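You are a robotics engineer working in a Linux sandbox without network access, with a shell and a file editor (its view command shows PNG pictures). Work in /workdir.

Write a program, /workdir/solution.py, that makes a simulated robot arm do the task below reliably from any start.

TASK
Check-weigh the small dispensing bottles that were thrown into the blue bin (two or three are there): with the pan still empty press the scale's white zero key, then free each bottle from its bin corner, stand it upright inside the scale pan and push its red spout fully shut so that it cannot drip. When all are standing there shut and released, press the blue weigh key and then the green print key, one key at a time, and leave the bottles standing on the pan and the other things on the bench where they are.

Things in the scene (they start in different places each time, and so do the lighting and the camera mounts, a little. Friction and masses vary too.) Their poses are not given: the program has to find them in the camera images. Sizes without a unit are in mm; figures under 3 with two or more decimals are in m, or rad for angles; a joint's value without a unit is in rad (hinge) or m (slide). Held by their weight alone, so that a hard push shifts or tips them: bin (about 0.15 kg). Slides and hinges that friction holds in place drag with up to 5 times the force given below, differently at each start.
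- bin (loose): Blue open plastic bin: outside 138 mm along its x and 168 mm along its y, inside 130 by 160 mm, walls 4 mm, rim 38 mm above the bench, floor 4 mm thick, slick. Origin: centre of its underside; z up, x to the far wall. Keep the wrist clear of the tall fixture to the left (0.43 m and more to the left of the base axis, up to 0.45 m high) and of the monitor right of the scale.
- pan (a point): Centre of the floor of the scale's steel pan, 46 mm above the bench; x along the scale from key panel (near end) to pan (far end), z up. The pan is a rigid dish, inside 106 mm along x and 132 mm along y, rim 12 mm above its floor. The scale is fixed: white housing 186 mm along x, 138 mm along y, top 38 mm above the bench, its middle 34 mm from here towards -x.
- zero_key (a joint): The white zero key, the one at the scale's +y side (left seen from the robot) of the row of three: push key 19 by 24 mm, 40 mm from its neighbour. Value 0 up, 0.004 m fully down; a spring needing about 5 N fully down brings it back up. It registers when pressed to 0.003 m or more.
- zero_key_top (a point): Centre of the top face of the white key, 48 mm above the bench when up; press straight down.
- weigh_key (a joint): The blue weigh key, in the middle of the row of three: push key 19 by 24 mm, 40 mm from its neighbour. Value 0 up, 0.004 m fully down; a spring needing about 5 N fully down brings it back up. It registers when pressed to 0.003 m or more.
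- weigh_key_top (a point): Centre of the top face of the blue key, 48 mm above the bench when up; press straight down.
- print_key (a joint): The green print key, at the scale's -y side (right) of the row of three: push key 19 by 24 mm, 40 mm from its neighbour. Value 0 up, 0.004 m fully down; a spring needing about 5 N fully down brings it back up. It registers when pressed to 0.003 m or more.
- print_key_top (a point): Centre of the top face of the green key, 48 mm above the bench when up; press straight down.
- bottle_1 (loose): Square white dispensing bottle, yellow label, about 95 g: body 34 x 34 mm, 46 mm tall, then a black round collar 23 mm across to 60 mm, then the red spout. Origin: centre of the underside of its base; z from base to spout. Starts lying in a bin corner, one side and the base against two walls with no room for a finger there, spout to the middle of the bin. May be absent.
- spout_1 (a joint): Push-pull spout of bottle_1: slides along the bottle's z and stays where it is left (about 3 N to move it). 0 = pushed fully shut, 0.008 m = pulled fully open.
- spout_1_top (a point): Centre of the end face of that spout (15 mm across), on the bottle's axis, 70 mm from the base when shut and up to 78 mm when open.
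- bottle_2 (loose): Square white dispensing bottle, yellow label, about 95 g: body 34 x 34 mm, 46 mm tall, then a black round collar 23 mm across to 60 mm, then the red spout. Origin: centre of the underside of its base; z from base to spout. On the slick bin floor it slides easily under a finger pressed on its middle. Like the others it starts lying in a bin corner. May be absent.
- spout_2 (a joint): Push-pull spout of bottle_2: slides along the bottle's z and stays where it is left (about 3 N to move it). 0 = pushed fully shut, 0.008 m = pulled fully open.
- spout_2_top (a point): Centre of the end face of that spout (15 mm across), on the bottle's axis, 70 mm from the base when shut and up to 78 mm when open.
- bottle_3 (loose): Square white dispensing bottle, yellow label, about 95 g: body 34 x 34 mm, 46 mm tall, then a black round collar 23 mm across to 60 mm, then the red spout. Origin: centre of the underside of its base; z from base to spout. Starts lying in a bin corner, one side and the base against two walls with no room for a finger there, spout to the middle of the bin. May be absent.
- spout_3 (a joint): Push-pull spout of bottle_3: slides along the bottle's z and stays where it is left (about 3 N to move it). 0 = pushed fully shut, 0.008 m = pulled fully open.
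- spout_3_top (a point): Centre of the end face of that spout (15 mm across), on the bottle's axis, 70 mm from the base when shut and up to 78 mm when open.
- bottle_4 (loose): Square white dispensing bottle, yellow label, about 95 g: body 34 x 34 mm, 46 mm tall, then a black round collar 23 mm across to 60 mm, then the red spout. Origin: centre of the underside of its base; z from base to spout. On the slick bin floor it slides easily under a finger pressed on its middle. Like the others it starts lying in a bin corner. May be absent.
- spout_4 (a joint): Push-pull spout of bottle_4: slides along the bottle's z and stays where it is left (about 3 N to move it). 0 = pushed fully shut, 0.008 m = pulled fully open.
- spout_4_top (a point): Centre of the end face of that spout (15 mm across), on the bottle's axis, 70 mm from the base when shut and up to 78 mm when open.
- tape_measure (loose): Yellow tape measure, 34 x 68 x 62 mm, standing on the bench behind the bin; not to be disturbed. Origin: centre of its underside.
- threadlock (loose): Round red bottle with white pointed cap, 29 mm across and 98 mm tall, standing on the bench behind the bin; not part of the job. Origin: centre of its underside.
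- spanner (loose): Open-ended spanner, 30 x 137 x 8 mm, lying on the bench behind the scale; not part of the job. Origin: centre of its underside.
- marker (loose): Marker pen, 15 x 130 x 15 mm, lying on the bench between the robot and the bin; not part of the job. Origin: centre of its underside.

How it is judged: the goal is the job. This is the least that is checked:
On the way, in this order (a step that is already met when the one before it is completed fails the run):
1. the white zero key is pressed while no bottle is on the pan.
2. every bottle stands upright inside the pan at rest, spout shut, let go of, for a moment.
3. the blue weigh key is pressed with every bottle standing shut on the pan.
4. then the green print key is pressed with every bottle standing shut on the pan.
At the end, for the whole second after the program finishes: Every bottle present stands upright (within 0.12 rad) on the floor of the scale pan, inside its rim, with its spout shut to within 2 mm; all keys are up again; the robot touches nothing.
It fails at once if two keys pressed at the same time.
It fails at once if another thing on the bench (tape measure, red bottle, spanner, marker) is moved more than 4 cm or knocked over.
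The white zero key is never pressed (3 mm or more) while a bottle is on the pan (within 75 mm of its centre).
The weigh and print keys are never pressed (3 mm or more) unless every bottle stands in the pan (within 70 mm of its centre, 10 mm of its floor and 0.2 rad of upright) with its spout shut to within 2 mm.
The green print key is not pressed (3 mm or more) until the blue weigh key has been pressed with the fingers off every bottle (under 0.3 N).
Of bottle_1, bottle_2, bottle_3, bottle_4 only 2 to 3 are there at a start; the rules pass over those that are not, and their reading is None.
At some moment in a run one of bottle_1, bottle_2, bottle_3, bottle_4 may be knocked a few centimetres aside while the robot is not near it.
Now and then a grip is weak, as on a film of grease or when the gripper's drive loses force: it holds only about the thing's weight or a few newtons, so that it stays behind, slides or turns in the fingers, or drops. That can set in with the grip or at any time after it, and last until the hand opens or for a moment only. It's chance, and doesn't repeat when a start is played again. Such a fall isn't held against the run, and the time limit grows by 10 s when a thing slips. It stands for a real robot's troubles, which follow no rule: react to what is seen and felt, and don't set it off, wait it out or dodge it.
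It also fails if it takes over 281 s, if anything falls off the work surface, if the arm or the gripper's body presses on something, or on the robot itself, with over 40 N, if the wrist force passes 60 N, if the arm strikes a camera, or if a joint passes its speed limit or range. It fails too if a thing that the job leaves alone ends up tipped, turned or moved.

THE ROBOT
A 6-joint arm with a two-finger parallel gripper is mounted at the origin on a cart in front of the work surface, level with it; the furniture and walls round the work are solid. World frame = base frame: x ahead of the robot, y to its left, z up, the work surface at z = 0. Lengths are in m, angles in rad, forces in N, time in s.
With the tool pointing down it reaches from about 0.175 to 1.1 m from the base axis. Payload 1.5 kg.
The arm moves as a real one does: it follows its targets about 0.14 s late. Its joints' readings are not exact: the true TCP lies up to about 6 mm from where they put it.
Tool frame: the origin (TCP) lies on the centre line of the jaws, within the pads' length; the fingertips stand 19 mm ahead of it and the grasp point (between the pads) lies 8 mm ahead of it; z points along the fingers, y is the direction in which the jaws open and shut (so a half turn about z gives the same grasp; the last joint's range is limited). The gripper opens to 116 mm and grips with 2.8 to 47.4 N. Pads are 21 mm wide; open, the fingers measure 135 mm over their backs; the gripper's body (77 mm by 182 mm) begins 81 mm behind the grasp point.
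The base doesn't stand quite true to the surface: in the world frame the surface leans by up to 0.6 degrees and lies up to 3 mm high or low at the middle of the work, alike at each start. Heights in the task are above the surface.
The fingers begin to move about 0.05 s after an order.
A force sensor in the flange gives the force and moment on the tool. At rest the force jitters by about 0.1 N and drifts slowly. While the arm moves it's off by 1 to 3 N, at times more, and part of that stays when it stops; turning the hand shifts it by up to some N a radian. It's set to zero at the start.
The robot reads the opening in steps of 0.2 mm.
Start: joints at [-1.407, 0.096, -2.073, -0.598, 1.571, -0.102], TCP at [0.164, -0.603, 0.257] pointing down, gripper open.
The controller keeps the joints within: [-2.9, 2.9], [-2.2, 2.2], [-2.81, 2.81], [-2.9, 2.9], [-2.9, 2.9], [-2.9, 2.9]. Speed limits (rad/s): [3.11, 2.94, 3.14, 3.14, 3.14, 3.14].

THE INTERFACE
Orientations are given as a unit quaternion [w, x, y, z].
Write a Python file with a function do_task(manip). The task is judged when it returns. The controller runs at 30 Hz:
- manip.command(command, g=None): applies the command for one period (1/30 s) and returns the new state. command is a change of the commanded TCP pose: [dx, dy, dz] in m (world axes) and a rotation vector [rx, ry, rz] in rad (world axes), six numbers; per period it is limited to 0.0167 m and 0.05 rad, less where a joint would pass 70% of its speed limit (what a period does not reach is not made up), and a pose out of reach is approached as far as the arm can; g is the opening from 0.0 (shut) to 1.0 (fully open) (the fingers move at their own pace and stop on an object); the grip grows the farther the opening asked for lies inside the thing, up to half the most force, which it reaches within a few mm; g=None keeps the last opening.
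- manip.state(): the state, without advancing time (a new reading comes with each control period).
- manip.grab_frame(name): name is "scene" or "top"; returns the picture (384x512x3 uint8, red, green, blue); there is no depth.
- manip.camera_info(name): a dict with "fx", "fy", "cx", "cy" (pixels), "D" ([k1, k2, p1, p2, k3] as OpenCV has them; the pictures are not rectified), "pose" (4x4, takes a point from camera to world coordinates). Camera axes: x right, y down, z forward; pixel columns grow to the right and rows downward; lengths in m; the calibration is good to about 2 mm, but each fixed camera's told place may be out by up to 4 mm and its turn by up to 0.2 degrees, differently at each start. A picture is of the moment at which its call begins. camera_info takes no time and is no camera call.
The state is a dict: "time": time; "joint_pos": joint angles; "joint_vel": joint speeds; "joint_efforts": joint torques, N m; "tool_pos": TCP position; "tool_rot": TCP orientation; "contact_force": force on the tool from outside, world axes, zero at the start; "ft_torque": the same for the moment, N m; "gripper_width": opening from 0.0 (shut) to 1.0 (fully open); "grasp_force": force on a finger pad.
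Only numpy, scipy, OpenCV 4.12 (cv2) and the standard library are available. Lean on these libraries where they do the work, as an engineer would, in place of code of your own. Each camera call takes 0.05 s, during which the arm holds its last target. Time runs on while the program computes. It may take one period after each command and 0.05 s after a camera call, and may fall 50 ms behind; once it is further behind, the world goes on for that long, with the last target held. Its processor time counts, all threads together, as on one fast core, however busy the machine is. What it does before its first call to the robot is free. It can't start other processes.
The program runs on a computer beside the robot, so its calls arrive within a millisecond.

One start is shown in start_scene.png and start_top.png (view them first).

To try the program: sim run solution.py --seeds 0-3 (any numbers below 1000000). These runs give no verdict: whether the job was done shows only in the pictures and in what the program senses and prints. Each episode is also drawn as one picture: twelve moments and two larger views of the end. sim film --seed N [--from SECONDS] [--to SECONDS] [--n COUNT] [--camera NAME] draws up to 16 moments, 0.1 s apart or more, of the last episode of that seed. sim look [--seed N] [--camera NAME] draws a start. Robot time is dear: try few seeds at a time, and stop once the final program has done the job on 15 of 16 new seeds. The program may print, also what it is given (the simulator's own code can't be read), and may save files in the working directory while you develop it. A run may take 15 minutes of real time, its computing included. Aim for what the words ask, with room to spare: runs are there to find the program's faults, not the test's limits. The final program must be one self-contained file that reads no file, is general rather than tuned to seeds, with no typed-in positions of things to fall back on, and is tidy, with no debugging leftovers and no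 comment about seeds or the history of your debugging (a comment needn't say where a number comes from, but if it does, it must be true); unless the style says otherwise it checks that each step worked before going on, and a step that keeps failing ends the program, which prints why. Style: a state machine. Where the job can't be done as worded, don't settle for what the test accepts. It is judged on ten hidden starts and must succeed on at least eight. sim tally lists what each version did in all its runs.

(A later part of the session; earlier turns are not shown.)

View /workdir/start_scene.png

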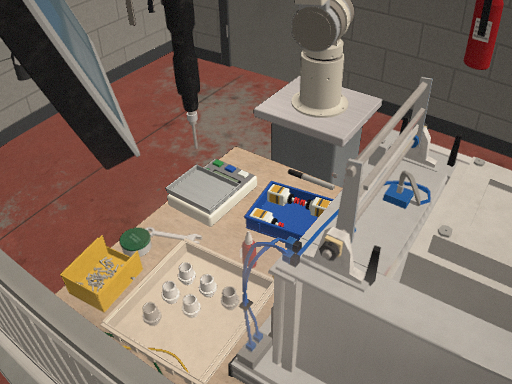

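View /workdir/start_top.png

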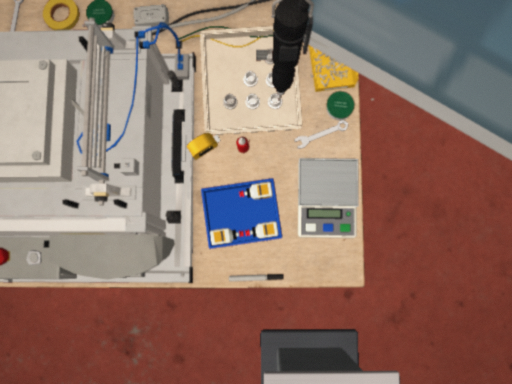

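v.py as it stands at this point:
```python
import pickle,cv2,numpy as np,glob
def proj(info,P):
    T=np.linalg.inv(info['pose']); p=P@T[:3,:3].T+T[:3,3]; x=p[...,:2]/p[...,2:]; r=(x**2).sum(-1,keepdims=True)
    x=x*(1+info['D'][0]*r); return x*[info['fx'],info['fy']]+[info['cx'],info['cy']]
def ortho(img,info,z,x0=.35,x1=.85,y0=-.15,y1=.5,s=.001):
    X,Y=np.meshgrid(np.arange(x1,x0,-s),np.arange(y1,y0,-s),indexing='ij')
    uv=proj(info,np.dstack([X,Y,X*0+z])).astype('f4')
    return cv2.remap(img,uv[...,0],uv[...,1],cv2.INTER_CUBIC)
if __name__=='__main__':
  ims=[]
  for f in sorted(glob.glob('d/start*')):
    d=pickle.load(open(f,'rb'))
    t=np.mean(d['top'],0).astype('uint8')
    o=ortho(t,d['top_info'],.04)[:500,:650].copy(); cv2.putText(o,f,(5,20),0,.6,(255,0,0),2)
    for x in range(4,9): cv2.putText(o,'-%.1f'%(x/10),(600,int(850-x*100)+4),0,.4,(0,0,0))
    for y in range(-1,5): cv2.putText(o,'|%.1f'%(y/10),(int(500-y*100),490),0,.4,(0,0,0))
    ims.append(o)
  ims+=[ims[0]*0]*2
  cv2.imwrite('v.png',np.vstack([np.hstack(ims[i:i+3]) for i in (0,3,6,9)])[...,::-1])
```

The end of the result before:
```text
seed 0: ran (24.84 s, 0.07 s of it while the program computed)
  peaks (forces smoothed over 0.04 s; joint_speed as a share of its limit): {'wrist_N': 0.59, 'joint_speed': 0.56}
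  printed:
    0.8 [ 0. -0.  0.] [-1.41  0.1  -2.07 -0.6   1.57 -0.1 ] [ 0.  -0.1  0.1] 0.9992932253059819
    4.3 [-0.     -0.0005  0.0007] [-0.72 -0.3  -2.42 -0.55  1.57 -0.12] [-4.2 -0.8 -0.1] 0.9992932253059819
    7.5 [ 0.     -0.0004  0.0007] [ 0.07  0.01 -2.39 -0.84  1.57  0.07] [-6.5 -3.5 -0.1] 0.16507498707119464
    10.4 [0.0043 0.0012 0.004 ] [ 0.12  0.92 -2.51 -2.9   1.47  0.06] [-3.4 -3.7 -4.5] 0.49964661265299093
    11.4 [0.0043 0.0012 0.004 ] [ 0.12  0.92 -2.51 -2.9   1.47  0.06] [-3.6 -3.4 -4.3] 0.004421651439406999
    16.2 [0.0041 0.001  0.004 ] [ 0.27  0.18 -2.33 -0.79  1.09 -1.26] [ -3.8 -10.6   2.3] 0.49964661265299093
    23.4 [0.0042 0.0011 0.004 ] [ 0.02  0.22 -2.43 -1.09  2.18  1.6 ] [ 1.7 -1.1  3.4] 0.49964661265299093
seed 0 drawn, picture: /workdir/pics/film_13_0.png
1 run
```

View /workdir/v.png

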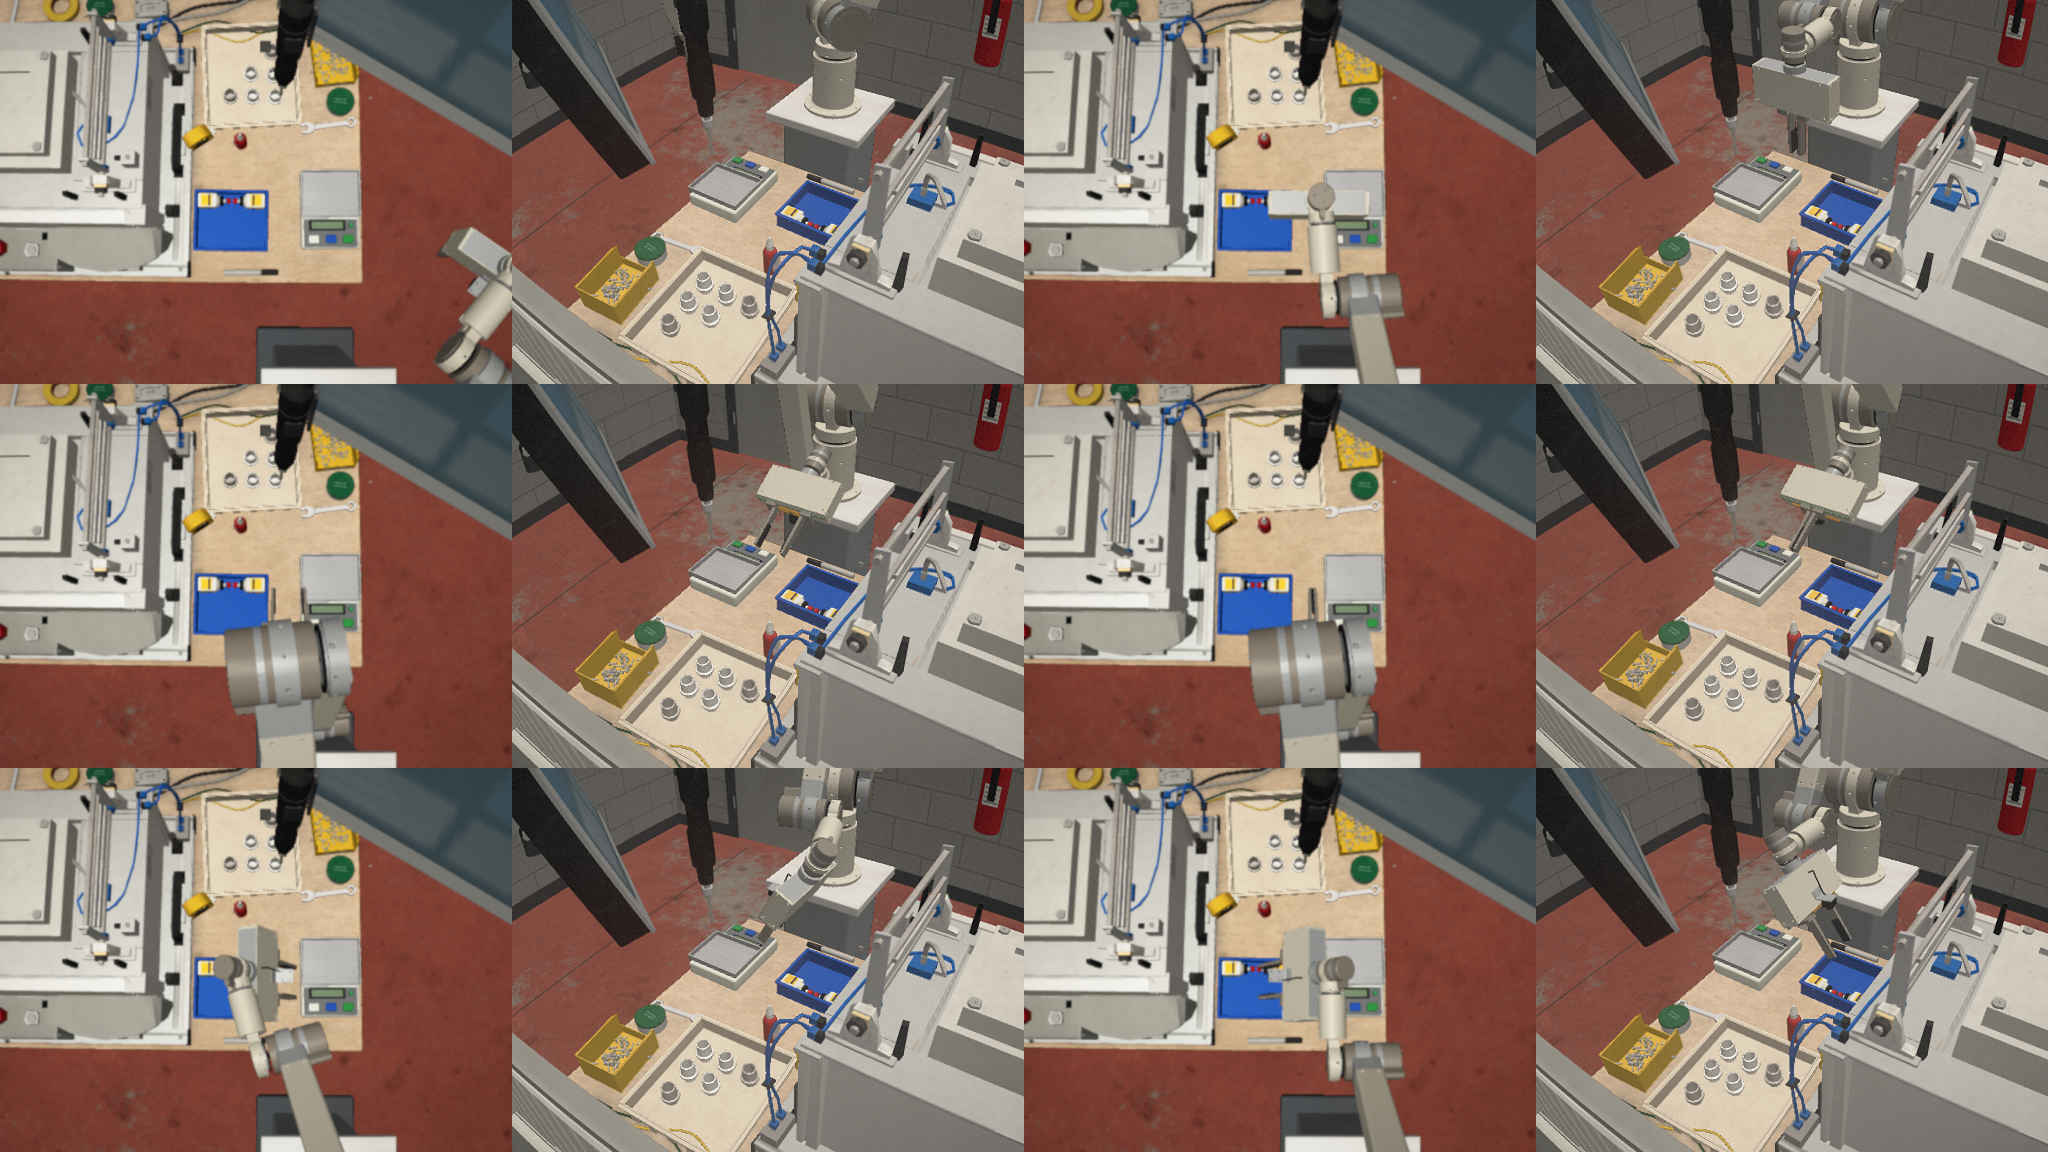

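```bash
cd /workdir; cat > kin.py <<'E'
import pickle,numpy as np,cv2
from scipy.spatial.transform import Rotation as Ro
from scipy.optimize import least_squares
np.set_printoptions(precision=4,suppress=True,linewidth=150)
l,sh,a,b=pickle.load(open('d/kin.pkl','rb'))
Q=np.array([s['joint_pos'] for s in l])[::3];P=np.array([s['tool_pos'] for s in l])[::3];R=Ro.from_quat([s['tool_rot'] for s in l][::3],scalar_first=True)
import itertools
for s2,s5,s6 in itertools.product((1,-1),repeat=3):
  for a5,a6 in itertools.permutations('xyz',2):
    ax={'x':np.eye(3)[0],'y':np.eye(3)[1],'z':np.eye(3)[2]}
    A=[ax['z'],s2*ax['y'],-s2*ax['y'],s2*ax['y'],s5*ax[a5],s6*ax[a6]]
    Rs=[];r=Ro.identity()
    for i in range(6): r=r*Ro.from_rotvec(Q[:,i:i+1]*A[i]);Rs.append(r)
    E=r.inv()*R; e=(E*E[0].inv()).magnitude().max()
    if e<.02:
        print(np.array(A),E.mean().as_matrix(),e)
        M=np.concatenate([np.tile(np.eye(3),(len(Q),1,1))]+[r.as_matrix() for r in Rs],2).reshape(-1,21)
        x=np.linalg.lstsq(M,P.ravel(),rcond=1e-5)[0];print(x.reshape(-1,3),abs(M@x-P.ravel()).max())
import matplotlib
E
python3 kin.py
python3 -c "
import pickle,cv2,numpy as np
l,s,a,b=pickle.load(open('d/kin.pkl','rb'))
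np.set_printoptions(precision=3,suppress=True,linewidth=150)
for x in l[::12]: print(round(x['time'],1),x['contact_force'],x['ft_torque'],round(x['gripper_width'],2))
r=[cv2.resize(s[i][2][20:220,200:400],None,fx=3.3,fy=3.3,interpolation=cv2.INTER_CUBIC) for i in (2,3,6)]+[cv2.resize(s[i][1][130:330,180:380],None,fx=3.3,fy=3.3,interpolation=cv2.INTER_CUBIC) for i in (2,5,6)]
cv2.imwrite('v.png',np.vstack([np.hstack(r[i:i+3]) for i in (0,3)])[...,::-1])"
```

View /workdir/v.png

View /workdir/pics/film_13_0.png

```text
[[ 0.  0.  1.]
 [ 0.  1.  0.]
 [-0. -1. -0.]
 [ 0.  1.  0.]
 [ 0.  0.  1.]
 [-0. -1. -0.]] [[-0. -1. -0.]
 [ 0.  0. -1.]
 [ 1. -0.  0.]] 8.455206652451149e-16
[[-0.      0.      0.1435]
 [ 0.      0.016   0.1435]
 [ 0.      0.016   0.4728]
 [ 0.      0.016   0.4937]
 [-0.      0.016   0.0843]
 [-0.     -0.1112  0.0843]
 [ 0.     -0.1112  0.    ]] 9.992007221626409e-16
0.0 [ 0.277  0.102 -0.071] [-0.002  0.001 -0.004] 1.0
0.4 [-0.057  0.044 -0.069] [ 0.006  0.007 -0.005] 1.0
0.8 [ 0.015 -0.064  0.142] [0.    0.006 0.007] 1.0
1.3 [-1.249 -0.229 -0.224] [-0.031  0.023 -0.011] 1.0
1.7 [-0.432  0.35  -0.266] [-0.015  0.035 -0.003] 1.0
2.1 [-2.129 -0.083  0.493] [-0.003  0.052  0.002] 1.0
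2.5 [-4.755 -0.399  0.28 ] [-0.003  0.098  0.01 ] 1.0
2.9 [-3.225  0.057 -0.065] [0.019 0.108 0.014] 1.0
3.3 [-3.806 -0.749 -0.466] [-0.004  0.136  0.022] 1.0
3.7 [-4.3   -0.64  -0.368] [-0.021  0.152  0.023] 1.0
4.1 [-4.213 -1.009  0.079] [-0.02   0.138  0.026] 1.0
4.6 [-4.08 -0.97  0.04] [-0.05   0.157  0.017] 1.0
5.0 [-4.227 -1.609 -0.416] [-0.046  0.143  0.024] 1.0
5.4 [-5.309 -1.691 -0.31 ] [-0.057  0.167  0.038] 1.0
5.8 [-5.252 -2.85  -0.258] [-0.048  0.165  0.046] 1.0
6.2 [-7.037 -3.209  0.198] [-0.084  0.184  0.052] 1.0
6.6 [-6.579 -2.865 -0.012] [-0.06   0.189  0.062] 1.0
7.0 [-6.612 -3.578 -0.198] [-0.095  0.218  0.055] 0.69
7.4 [-6.566 -3.208 -0.126] [-0.096  0.201  0.051] 0.24
7.9 [-6.143 -2.537 -0.119] [-0.094  0.21   0.042] 0.0
8.3 [-6.019 -4.239 -0.544] [-0.101  0.372  0.034] 0.0
8.7 [-4.653 -2.962 -1.939] [-0.103  0.554 -0.014] 0.0
9.1 [-4.284 -3.232 -3.175] [-0.091  0.721 -0.041] 0.0
9.5 [-3.399 -3.366 -4.704] [-0.073  0.827 -0.067] 0.0
9.9 [-3.637 -3.281 -4.497] [-0.082  0.813 -0.078] 0.28
10.3 [-3.293 -3.378 -4.532] [-0.093  0.801 -0.075] 0.5
10.8 [-3.5   -3.511 -4.315] [-0.078  0.803 -0.068] 0.27
11.2 [-3.282 -3.237 -4.429] [-0.081  0.823 -0.068] 0.0
11.7 [-3.161 -3.685 -4.166] [-0.077  0.807 -0.076] 0.0
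12.1 [-3.74  -3.658 -4.712] [-0.108  0.79  -0.056] 0.0
12.5 [-4.357 -3.45  -3.855] [-0.156  0.746 -0.062] 0.0
12.9 [-5.175 -5.73  -3.712] [-0.198  0.672 -0.063] 0.0
13.3 [-5.874 -6.968 -2.818] [-0.227  0.598 -0.048] 0.0
13.7 [-5.669 -8.092 -1.278] [-0.209  0.431 -0.027] 0.0
14.1 [-5.39  -9.214 -0.21 ] [-0.156  0.323  0.008] 0.0
14.5 [-4.384 -9.802  1.373] [-0.089  0.247  0.019] 0.0
14.9 [ -4.243 -10.616   1.556] [-0.024  0.18   0.038] 0.0
15.3 [ -3.925 -10.554   2.182] [0.005 0.154 0.046] 0.0
15.7 [ -3.812 -10.737   2.476] [0.002 0.144 0.046] 0.28
16.1 [ -3.923 -10.799   2.458] [0.021 0.138 0.049] 0.5
16.6 [ -3.883 -10.665   2.409] [0.008 0.151 0.052] 0.5
17.0 [ -4.56  -10.609   3.216] [0.012 0.138 0.071] 0.5
17.4 [ -5.598 -10.083   1.13 ] [-0.029  0.123  0.067] 0.5
17.8 [-6.323 -8.104  1.338] [-0.046  0.143  0.061] 0.5
18.2 [-7.493 -7.782  0.478] [-0.083  0.153  0.068] 0.5
18.6 [-7.174 -4.857 -0.311] [-0.083  0.174  0.059] 0.5
19.0 [-6.896 -4.114  0.052] [-0.098  0.191  0.055] 0.5
19.4 [-6.595 -3.101  0.027] [-0.09   0.209  0.049] 0.5
19.8 [-6.514 -3.07  -0.269] [-0.092  0.171  0.056] 0.5
20.2 [-6.235 -2.63  -0.005] [-0.113  0.14   0.062] 0.5
20.6 [-4.685 -1.917  0.59 ] [-0.125  0.072  0.062] 0.5
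21.0 [-3.765 -0.539  1.544] [-0.177  0.011  0.046] 0.5
21.4 [-1.834 -0.061  2.152] [-0.234 -0.053  0.03 ] 0.5
21.8 [ 0.448 -0.214  3.036] [-0.301 -0.068  0.001] 0.5
22.2 [ 0.394 -0.989  3.321] [-0.37  -0.056 -0.02 ] 0.5
22.6 [ 1.194 -1.314  2.858] [-0.398 -0.073 -0.043] 0.5
23.0 [ 1.457 -1.084  3.177] [-0.394 -0.068 -0.035] 0.5
Traceback (most recent call last):
  File "/workdir/kin.py", line 19, in <module>
    import matplotlib
ModuleNotFoundError: No module named 'matplotlib'
```

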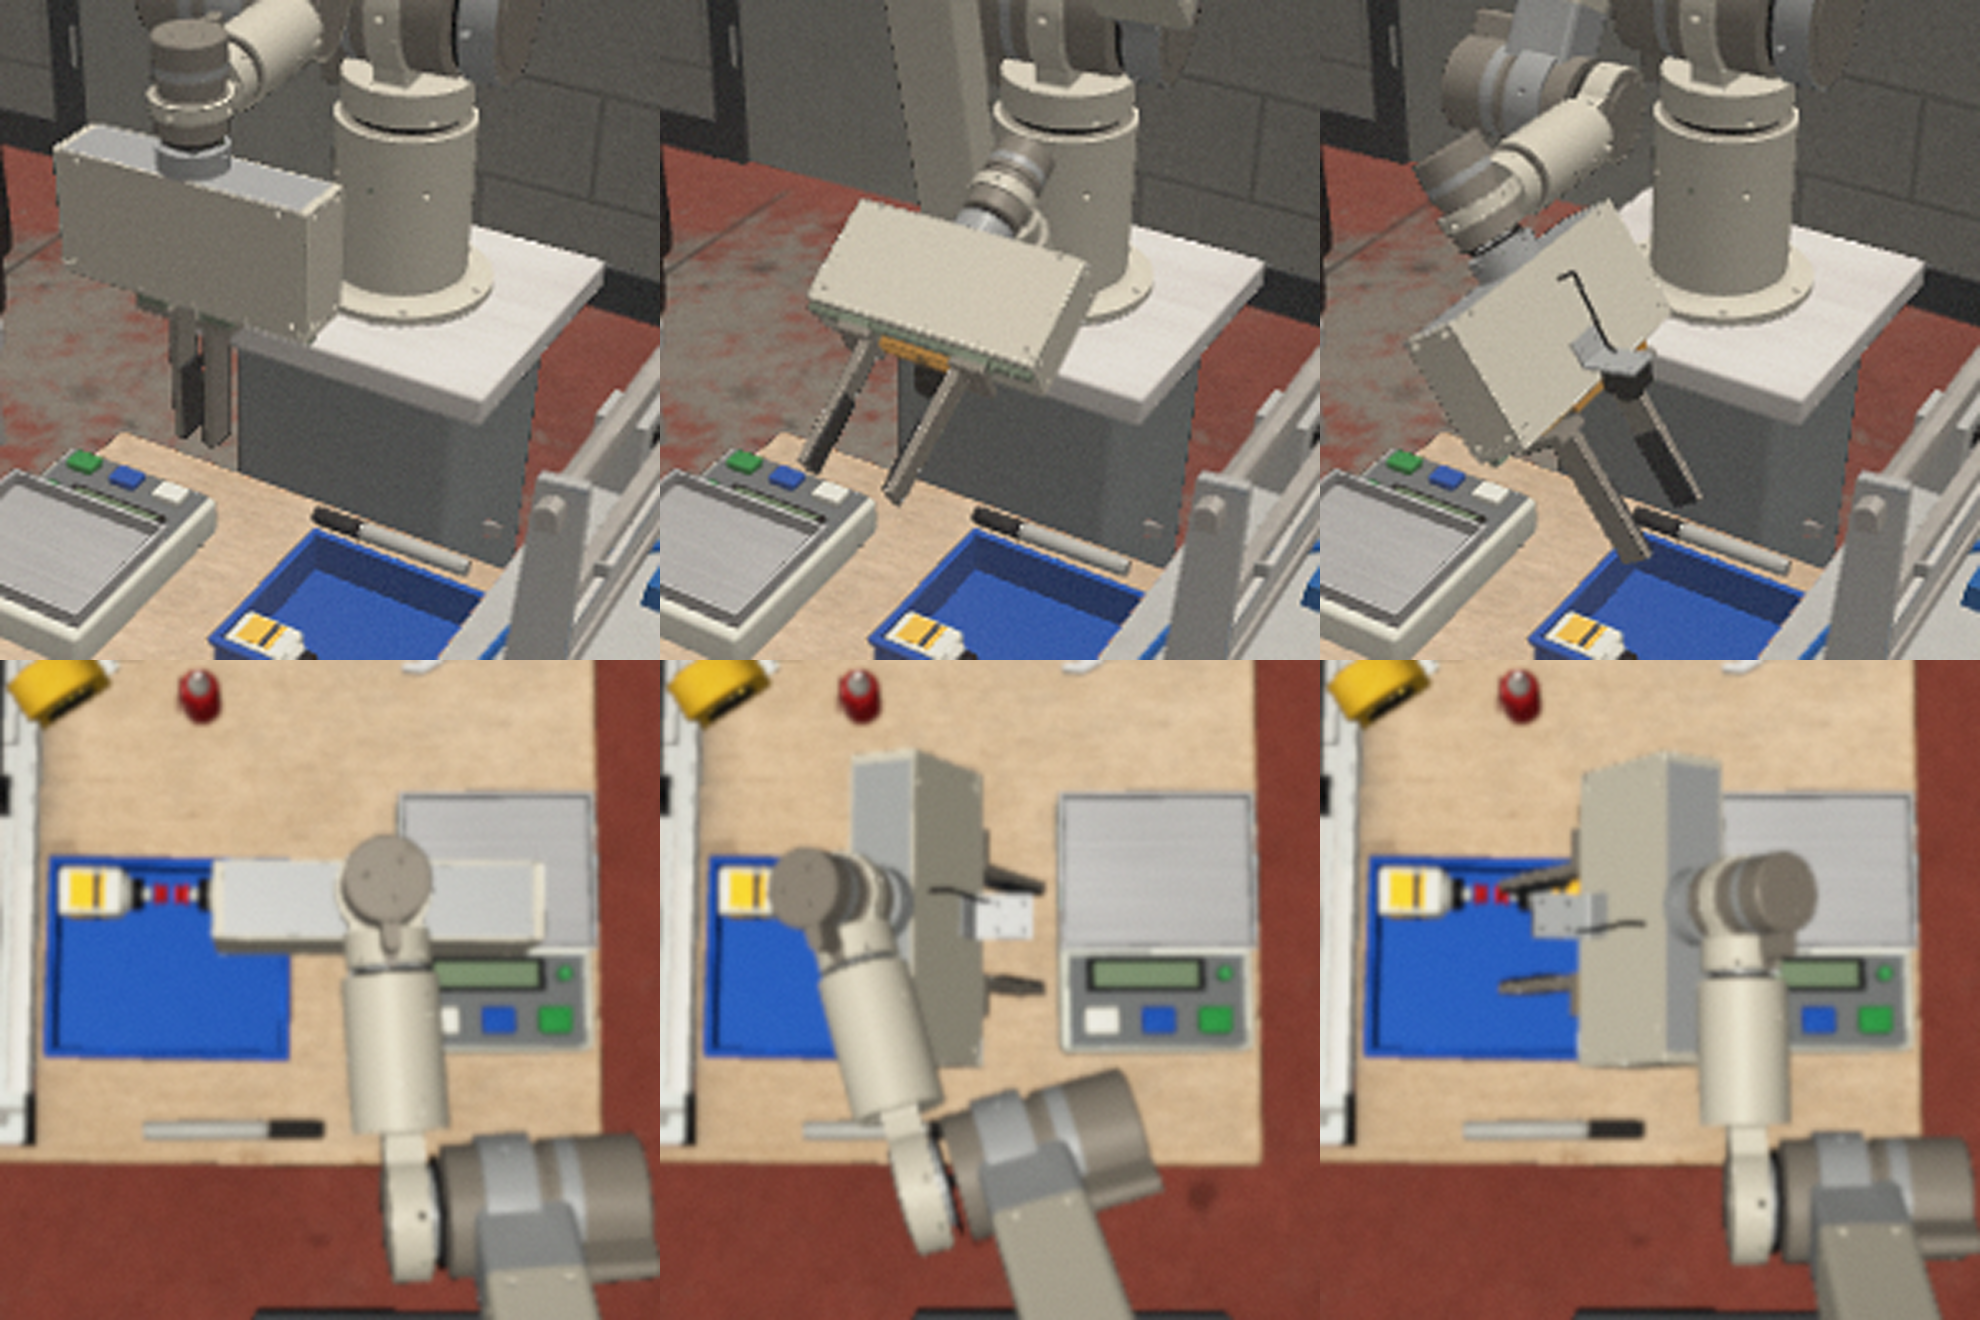

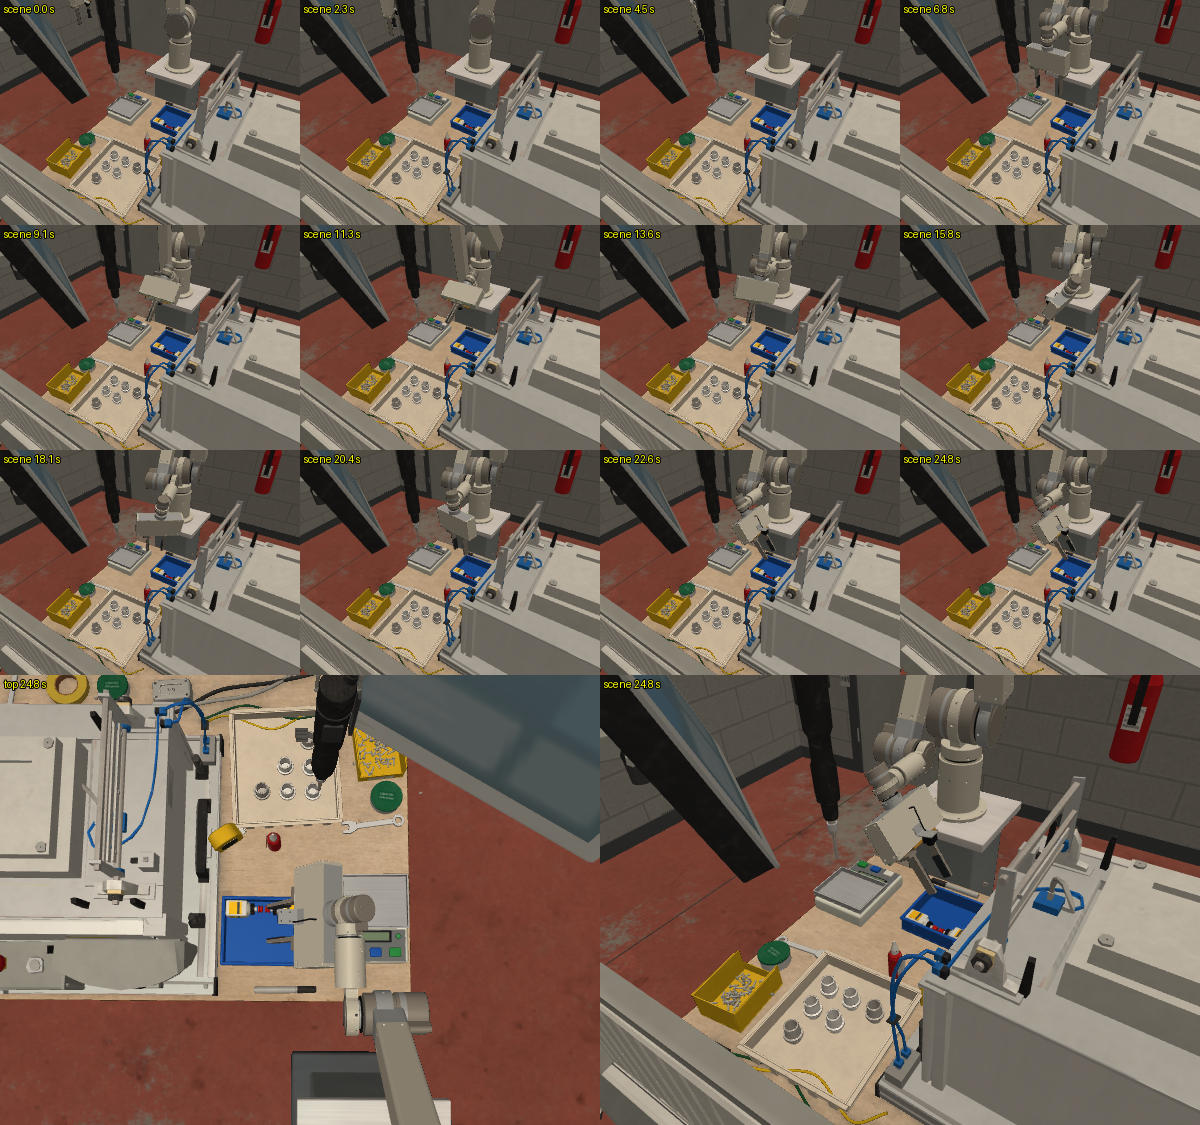

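```bash
cd /workdir; cat > meas.py <<'E'
import pickle,cv2,numpy as np,glob
from v import proj,ortho
np.set_printoptions(precision=4,suppress=True,linewidth=150)
def patch(img,info,c,yaw,z,hx,hy,s):
    X,Y=np.meshgrid(np.arange(hx,-hx-1e-9,-s),np.arange(hy,-hy-1e-9,-s),indexing='ij')
    C,S=np.cos(yaw),np.sin(yaw)
    uv=proj(info,np.dstack([c[0]+C*X-S*Y,c[1]+S*X+C*Y,X*0+z])).astype('f4')
    return cv2.remap(img,uv[...,0],uv[...,1],cv2.INTER_CUBIC)
def blobs(m):
    n,l,st,c=cv2.connectedComponentsWithStats(m.astype('uint8'))
    return [(st[i,4],np.array([.85-c[i,1]/1e3,.5-c[i,0]/1e3])) for i in range(1,n)]
A=[];A2=[];B=[]
for f in sorted(glob.glob('d/start*')):
    d=pickle.load(open(f,'rb'));t=np.mean(d['top'],0).astype('f4');I=d['top_info']
    o=ortho(t,I,.048);r,g,b=o.transpose(2,0,1)
    G=[x for x in blobs((g-np.maximum(r,b))/g>.25) if 300<x[0]<700];Bl=[x for x in blobs((b-r)/b>.45) if 300<x[0]<700]
    gk,bk=min(((x[1],y[1]) for x in G for y in Bl),key=lambda p:abs(np.linalg.norm(p[0]-p[1])-.04))
    W=[x for x in blobs(b>.5*(b[int(850-(2*bk-gk)[0]*1e3),int(500-(2*bk-gk)[1]*1e3)]+b[int(850-(1.5*bk-.5*gk)[0]*1e3),int(500-(1.5*bk-.5*gk)[1]*1e3)])) if 200<x[0]<700]
    wk=min(W,key=lambda x:np.linalg.norm(x[1]-2*bk+gk))[1]
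    v=wk-gk;yaw=np.arctan2(-v[0],v[1]);c=(wk+gk+bk)/3;print(f,c,yaw,np.linalg.norm(v))
    c=c+.1*np.array([np.cos(yaw),np.sin(yaw)])
    A.append(patch(t,I,c,yaw,.058,.13,.09,.00025))
    o=ortho(t,I,.038);r,g,b=o.transpose(2,0,1)
    m=((b-r)/b>.35).astype('uint8');cs=max(cv2.findContours(m,0,1)[0],key=cv2.contourArea);(u,v),wh,an=cv2.minAreaRect(cs);print('  bin',.85-v/1e3,.5-u/1e3,wh,an)
    yaw=-np.radians((an+45)%90-45);c=np.array([.85-v/1e3,.5-u/1e3]);P=patch(t,I,c,yaw,.038,.08,.1,.00025)
    if len(B)<2:B.append(P)
    for a,p in blobs((g-b)/g>.6):
        if 150<a<900 and np.linalg.norm(p-c)<.1:
            q=np.array([[np.cos(yaw),np.sin(yaw)],[-np.sin(yaw),np.cos(yaw)]])@(p-c);print('     ',a,q)
            A2.append(patch(t,I,p,yaw-np.sign(q[1])*np.pi/2,.038,.065,.03,.000125))
a=np.mean(A,0).clip(0,255).astype('uint8').copy();b=np.mean(A2,0).clip(0,255).astype('uint8').copy()
for k in range(0,1041,40): cv2.line(a,(0,k),(15,k),(255,0,0));cv2.putText(a,str(130-k//4),(18,k+4),0,.4,(0,0,255))
for k in range(0,1041,40): cv2.line(b,(0,k),(15,k),(255,0,0));cv2.putText(b,str(65-k//8),(18,k+4),0,.4,(255,0,0))
print(a.shape,b.shape)
cv2.imwrite('v.png',np.hstack([a,b])[...,::-1])
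print(np.mean(A,0)[:,300:420,1].mean(1)[200:760:4].round());print(np.mean(A,0)[400:600,:,1].mean(0)[::4].round())
E
python3 meas.py; python3 -c "
import pickle,cv2,numpy as np
d=pickle.load(open('d/start51425.pkl','rb'))
cv2.imwrite('v2.png',np.hstack([cv2.resize(np.mean(d[c],0).astype('uint8'),None,fx=2,fy=2,interpolation=cv2.INTER_CUBIC) for c in ('scene','top')])[...,::-1])"
```

View /workdir/v.png

View /workdir/v2.png

```text
d/start14968.pkl [0.4373 0.0139] -0.07766939733027005 0.07898268300640543
  bin 0.5427749633789063 0.232527099609375 (174.29820251464844, 144.76121520996094) 3.9603121280670166
      270 [0.0479 0.0621]
      272 [-0.0469  0.0616]
      285 [-0.0463 -0.0619]
d/start17893.pkl [0.479  0.0233] -0.07331669480378826 0.07998365477522777
  bin 0.5003492431640625 0.21315527343750001 (173.3802032470703, 143.07891845703125) 6.9919257164001465
      269 [ 0.0475 -0.062 ]
      267 [-0.0467  0.062 ]
      272 [-0.0472 -0.0621]
d/start18412.pkl [0.4938 0.0074] -0.020168617582650074 0.07983257596119565
  bin 0.5017256469726562 0.2375582580566406 (143.96124267578125, 174.22909545898438) 84.9759292602539
      299 [0.0476 0.0613]
      294 [-0.0467 -0.0625]
d/start2921.pkl [0.4419 0.0168] -0.02467343586988039 0.07947884521425641
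  bin 0.4774382934570312 0.2097137451171875 (173.51559448242188, 143.11007690429688) 3.2519452571868896
      219 [0.048  0.0626]
      188 [ 0.0482 -0.0618]
      211 [-0.0472  0.0625]
d/start51425.pkl [ 0.454  -0.0002] 0.012908016022123065 0.08008852637723843
  bin 0.4981504516601562 0.2332352294921875 (173.12680053710938, 142.7190704345703) 0.7345210313796997
      309 [0.0471 0.0625]
      306 [ 0.0476 -0.0618]
d/start70742.pkl [0.4738 0.0078] -0.012785252021349452 0.07986387953841108
  bin 0.4953751525878906 0.2096141357421875 (144.20223999023438, 173.74989318847656) 89.16968536376953
      276 [ 0.0482 -0.0618]
      264 [0.0477 0.0621]
      279 [-0.0469  0.0618]
d/start72961.pkl [0.4857 0.0002] 0.0687511062884433 0.07959007769493108
  bin 0.5080884399414063 0.19736993408203124 (172.74111938476562, 142.48265075683594) 5.079607963562012
      283 [ 0.0476 -0.0617]
      281 [-0.0468 -0.0617]
d/start74072.pkl [0.4531 0.0149] -0.017728574497784765 0.07907245929101801
  bin 0.5156288146972656 0.24278381347656253 (143.26547241210938, 173.5970458984375) 82.40535736083984
      323 [ 0.0475 -0.0618]
      315 [-0.0468 -0.0625]
      318 [-0.0474  0.0616]
d/start86580.pkl [0.4434 0.0133] 0.08095080061689892 0.07927090299418105
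  bin 0.5238115234375 0.20155868530273435 (173.9238739013672, 143.93572998046875) 2.8271243572235107
      285 [0.048  0.0619]
      290 [-0.0473  0.0622]
      289 [-0.0473 -0.0612]
d/start88947.pkl [0.4728 0.0157] -0.06206520355311039 0.07972633437382044
  bin 0.5514228515624999 0.22357528686523437 (173.70252990722656, 143.82516479492188) 7.4314093589782715
      267 [ 0.048  -0.0613]
      269 [-0.0464 -0.0613]
(1041, 721, 3) (1041, 481, 3)
[189. 189. 189. 189. 189. 189. 189. 189. 189. 189. 188. 188. 188. 188. 187. 186. 183. 179. 174. 166. 156. 142. 128. 121. 125. 136. 148. 156. 161.
 163. 163. 164. 164. 164. 164. 164. 164. 164. 164. 163. 163. 163. 164. 164. 163. 163. 163. 163. 163. 163. 163. 163. 163. 163. 163. 164. 164. 164.
 164. 163. 163. 163. 163. 163. 163. 163. 163. 163. 163. 163. 163. 163. 163. 163. 164. 164. 164. 164. 164. 164. 164. 164. 164. 164. 164. 164. 164.
 164. 164. 164. 164. 164. 164. 164. 164. 164. 164. 164. 164. 164. 164. 164. 164. 164. 164. 164. 163. 163. 163. 163. 163. 164. 164. 164. 165. 165.
 165. 165. 165. 165. 165. 165. 164. 164. 162. 160. 158. 156. 156. 161. 167. 172. 175. 174. 168. 156. 135. 115. 103. 104.]
[181. 182. 183. 183. 184. 184. 184. 184. 184. 185. 185. 184. 184. 184. 184. 182. 178. 171. 161. 152. 148. 151. 156. 156. 154. 154. 157. 161. 163.
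 164. 165. 164. 164. 164. 164. 164. 164. 164. 164. 164. 164. 164. 164. 164. 164. 164. 164. 164. 164. 164. 164. 164. 164. 164. 164. 164. 164. 164.
 164. 164. 164. 164. 164. 164. 164. 164. 164. 164. 164. 164. 164. 164. 164. 164. 164. 164. 164. 164. 164. 164. 164. 164. 164. 164. 164. 164. 164.
 164. 164. 164. 164. 164. 164. 164. 164. 164. 163. 163. 163. 163. 163. 163. 163. 163. 163. 163. 163. 163. 163. 163. 163. 163. 163. 163. 163. 163.
 163. 163. 163. 163. 163. 163. 163. 163. 163. 163. 163. 163. 163. 163. 163. 163. 163. 163. 163. 163. 163. 163. 163. 163. 163. 163. 163. 163. 163.
 163. 163. 163. 163. 162. 161. 158. 153. 145. 136. 130. 131. 140. 153. 163. 168. 171. 172. 170. 168. 162. 154. 144. 133. 124. 115. 109. 105. 101.
  96.  91.  86.  82.  79.  76.  74.]
```

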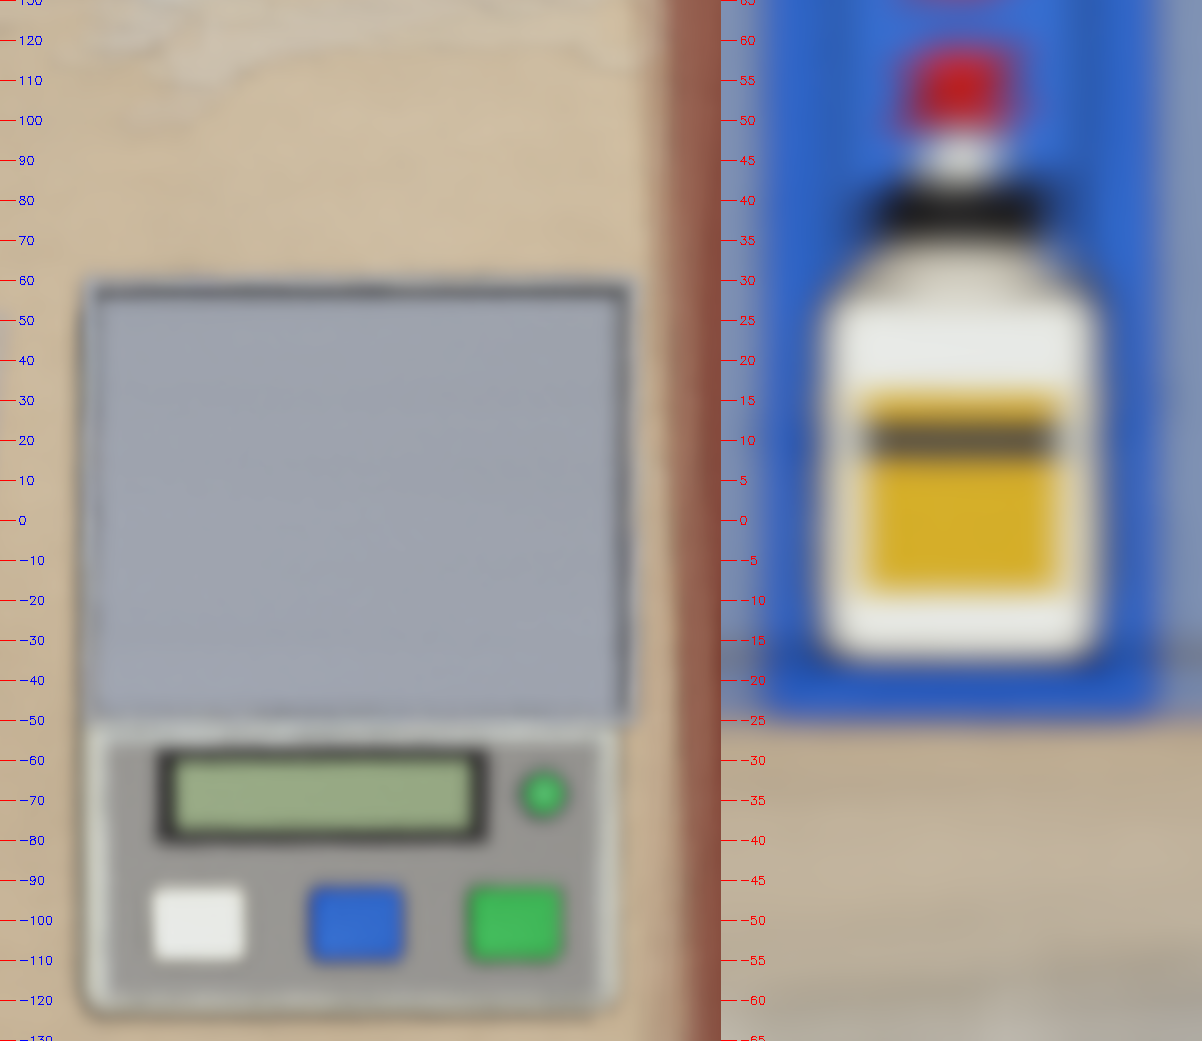

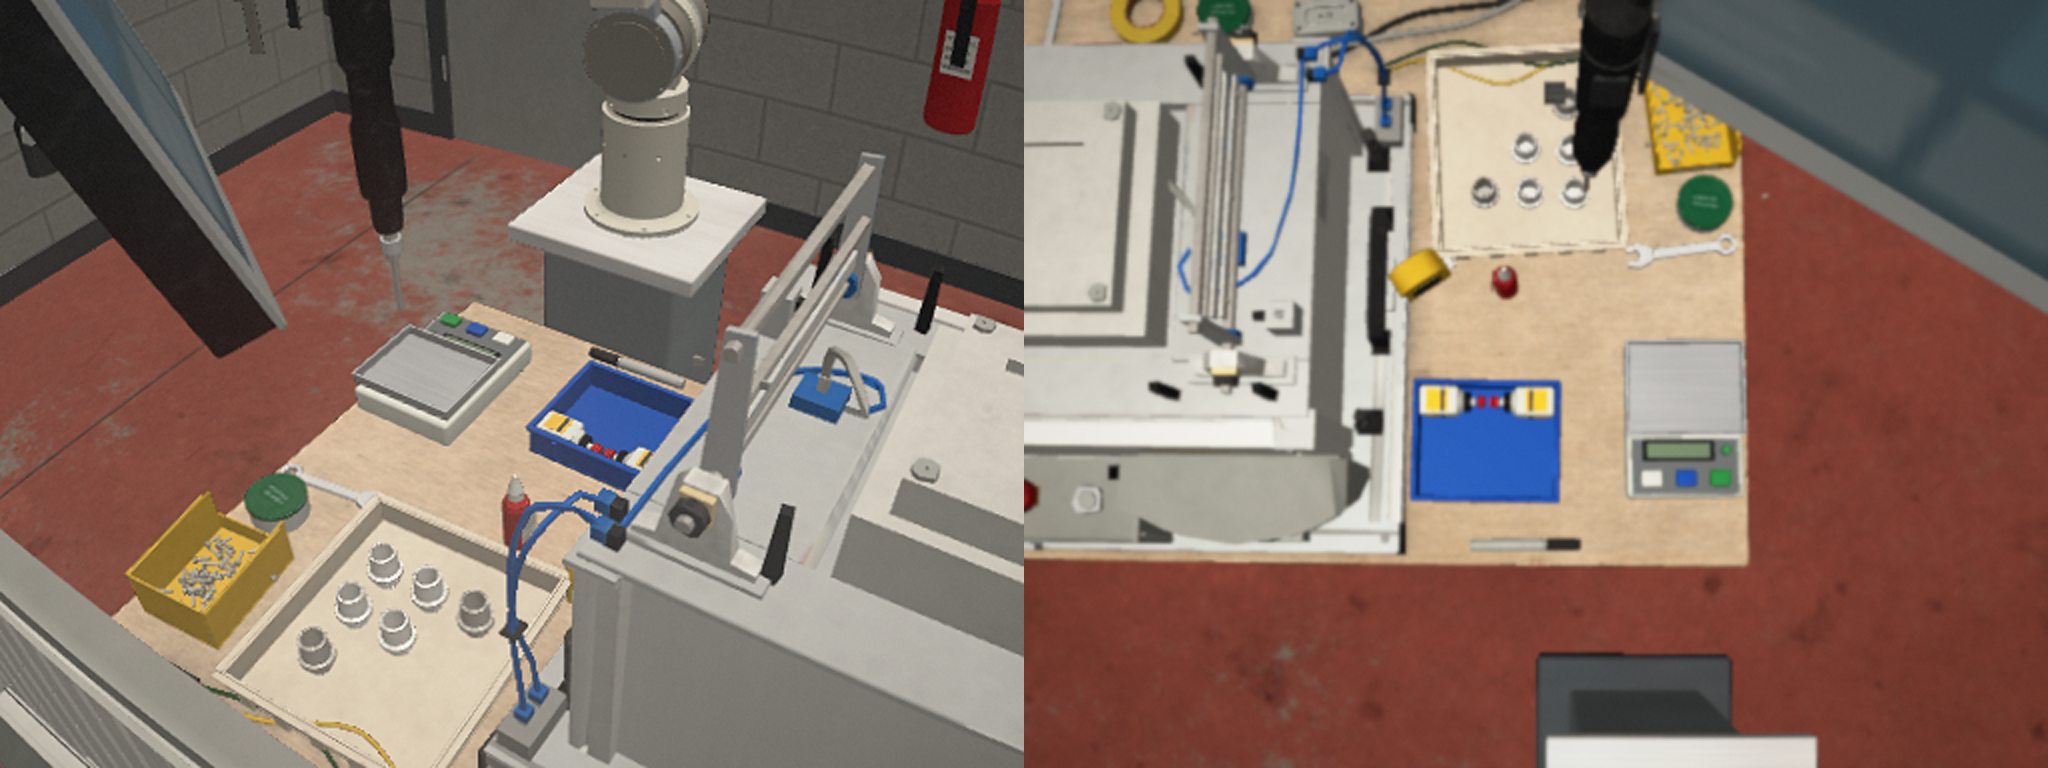

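```bash
cd /workdir; cat > tri.py <<'E'
import pickle,cv2,numpy as np
from v import proj
np.set_printoptions(precision=3,suppress=True,linewidth=150)
d=pickle.load(open('d/start51425.pkl','rb'))
def ray(c,uv):
    I=d[c+'_info'];K=np.array([[I['fx'],0,I['cx']],[0,I['fy'],I['cy']],[0,0,1]])
    x=cv2.undistortPoints(np.array([[uv]],float),K,I['D'])[0,0];v=I['pose'][:3,:3]@np.r_[x,1];return I['pose'][:3,3],v/np.linalg.norm(v)
def tri(a,b):
    (o,u),(p,v)=ray('scene',np.array(a)/2),ray('top',(np.array(b)-[1024,0])/2);t=np.linalg.lstsq(np.c_[u,-v],p-o,rcond=None)[0];return o+u*t[0],np.linalg.norm(o+u*t[0]-p-v*t[1]).round(3)
print('driver',tri((400,308),(1585,190)),tri((388,232),(1592,168)))
print('monitor',tri((286,326),(1640,62)))
print('fixture top far',tri((572,545),(1330,50)),'post',tri((738,332),(1210,22)),tri((872,156),(1200,325)),'lever',tri((937,273),(1270,395)),'base',tri((482,745),(1412,95)))
o,u=ray('scene',(143,163))
for t in np.arange(.5,1.3,.1): print(o+u*t,proj(d['top_info'],o+u*t)*2+[1024,0])
for uv in [(1700,110),(2040,312)]:
  o,u=ray('top',(np.array(uv)-[1024,0])/2);print([o+u*(z-o[2])/u[2] for z in (.2,.3,.45,.6)])
for uv in [(1405,420),(1380,420),(1345,420),(1312,420),(1350,480),(1390,280)]:
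  o,u=ray('top',(np.array(uv)-[1024,0])/2);print(uv,[o+u*(z-o[2])/u[2] for z in (0,.05,.1,.25)])
E
python3 tri.py
```

```text
driver (array([0.718, 0.126, 0.289]), np.float64(0.004)) (array([0.716, 0.121, 0.363]), np.float64(0.003))
monitor (array([0.818, 0.094, 0.322]), np.float64(0.03))
fixture top far (array([0.866, 0.384, 0.288]), np.float64(0.004)) post (array([0.816, 0.455, 0.456]), np.float64(0.005)) (array([0.551, 0.455, 0.45 ]), np.float64(0.01)) lever (array([0.492, 0.519, 0.336]), np.float64(0.105)) base (array([0.915, 0.333, 0.049]), np.float64(0.007))
[0.954 0.261 0.472] [1430.886 -134.242]
[0.902 0.198 0.415] [1506.308  -46.261]
[0.851 0.134 0.358] [1575.507   35.077]
[0.799 0.07  0.301] [1638.942  110.137]
[0.748 0.007 0.243] [1697.096  179.358]
[ 0.696 -0.057  0.186] [1750.444  243.202]
[ 0.644 -0.121  0.129] [1799.435  302.123]
[ 0.593 -0.184  0.072] [1844.485  356.553]
[array([ 0.84 , -0.004,  0.2  ]), array([0.8 , 0.01, 0.3 ]), array([0.74 , 0.031, 0.45 ]), array([0.68 , 0.051, 0.6  ])]
[array([ 0.62 , -0.363,  0.2  ]), array([ 0.599, -0.318,  0.3  ]), array([ 0.567, -0.251,  0.45 ]), array([ 0.536, -0.184,  0.6  ])]
(1405, 420) [array([0.525, 0.333, 0.   ]), array([0.519, 0.326, 0.05 ]), array([0.514, 0.32 , 0.1  ]), array([0.497, 0.3  , 0.25 ])]
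(1380, 420) [array([0.525, 0.363, 0.   ]), array([0.519, 0.355, 0.05 ]), array([0.514, 0.348, 0.1  ]), array([0.497, 0.325, 0.25 ])]
(1345, 420) [array([0.524, 0.405, 0.   ]), array([0.519, 0.396, 0.05 ]), array([0.513, 0.387, 0.1  ]), array([0.497, 0.36 , 0.25 ])]
(1312, 420) [array([0.524, 0.446, 0.   ]), array([0.519, 0.435, 0.05 ]), array([0.513, 0.424, 0.1  ]), array([0.497, 0.392, 0.25 ])]
(1350, 480) [array([0.452, 0.397, 0.   ]), array([0.449, 0.388, 0.05 ]), array([0.446, 0.38 , 0.1  ]), array([0.438, 0.353, 0.25 ])]
(1390, 280) [array([0.698, 0.355, 0.   ]), array([0.686, 0.348, 0.05 ]), array([0.674, 0.34 , 0.1  ]), array([0.639, 0.318, 0.25 ])]
```

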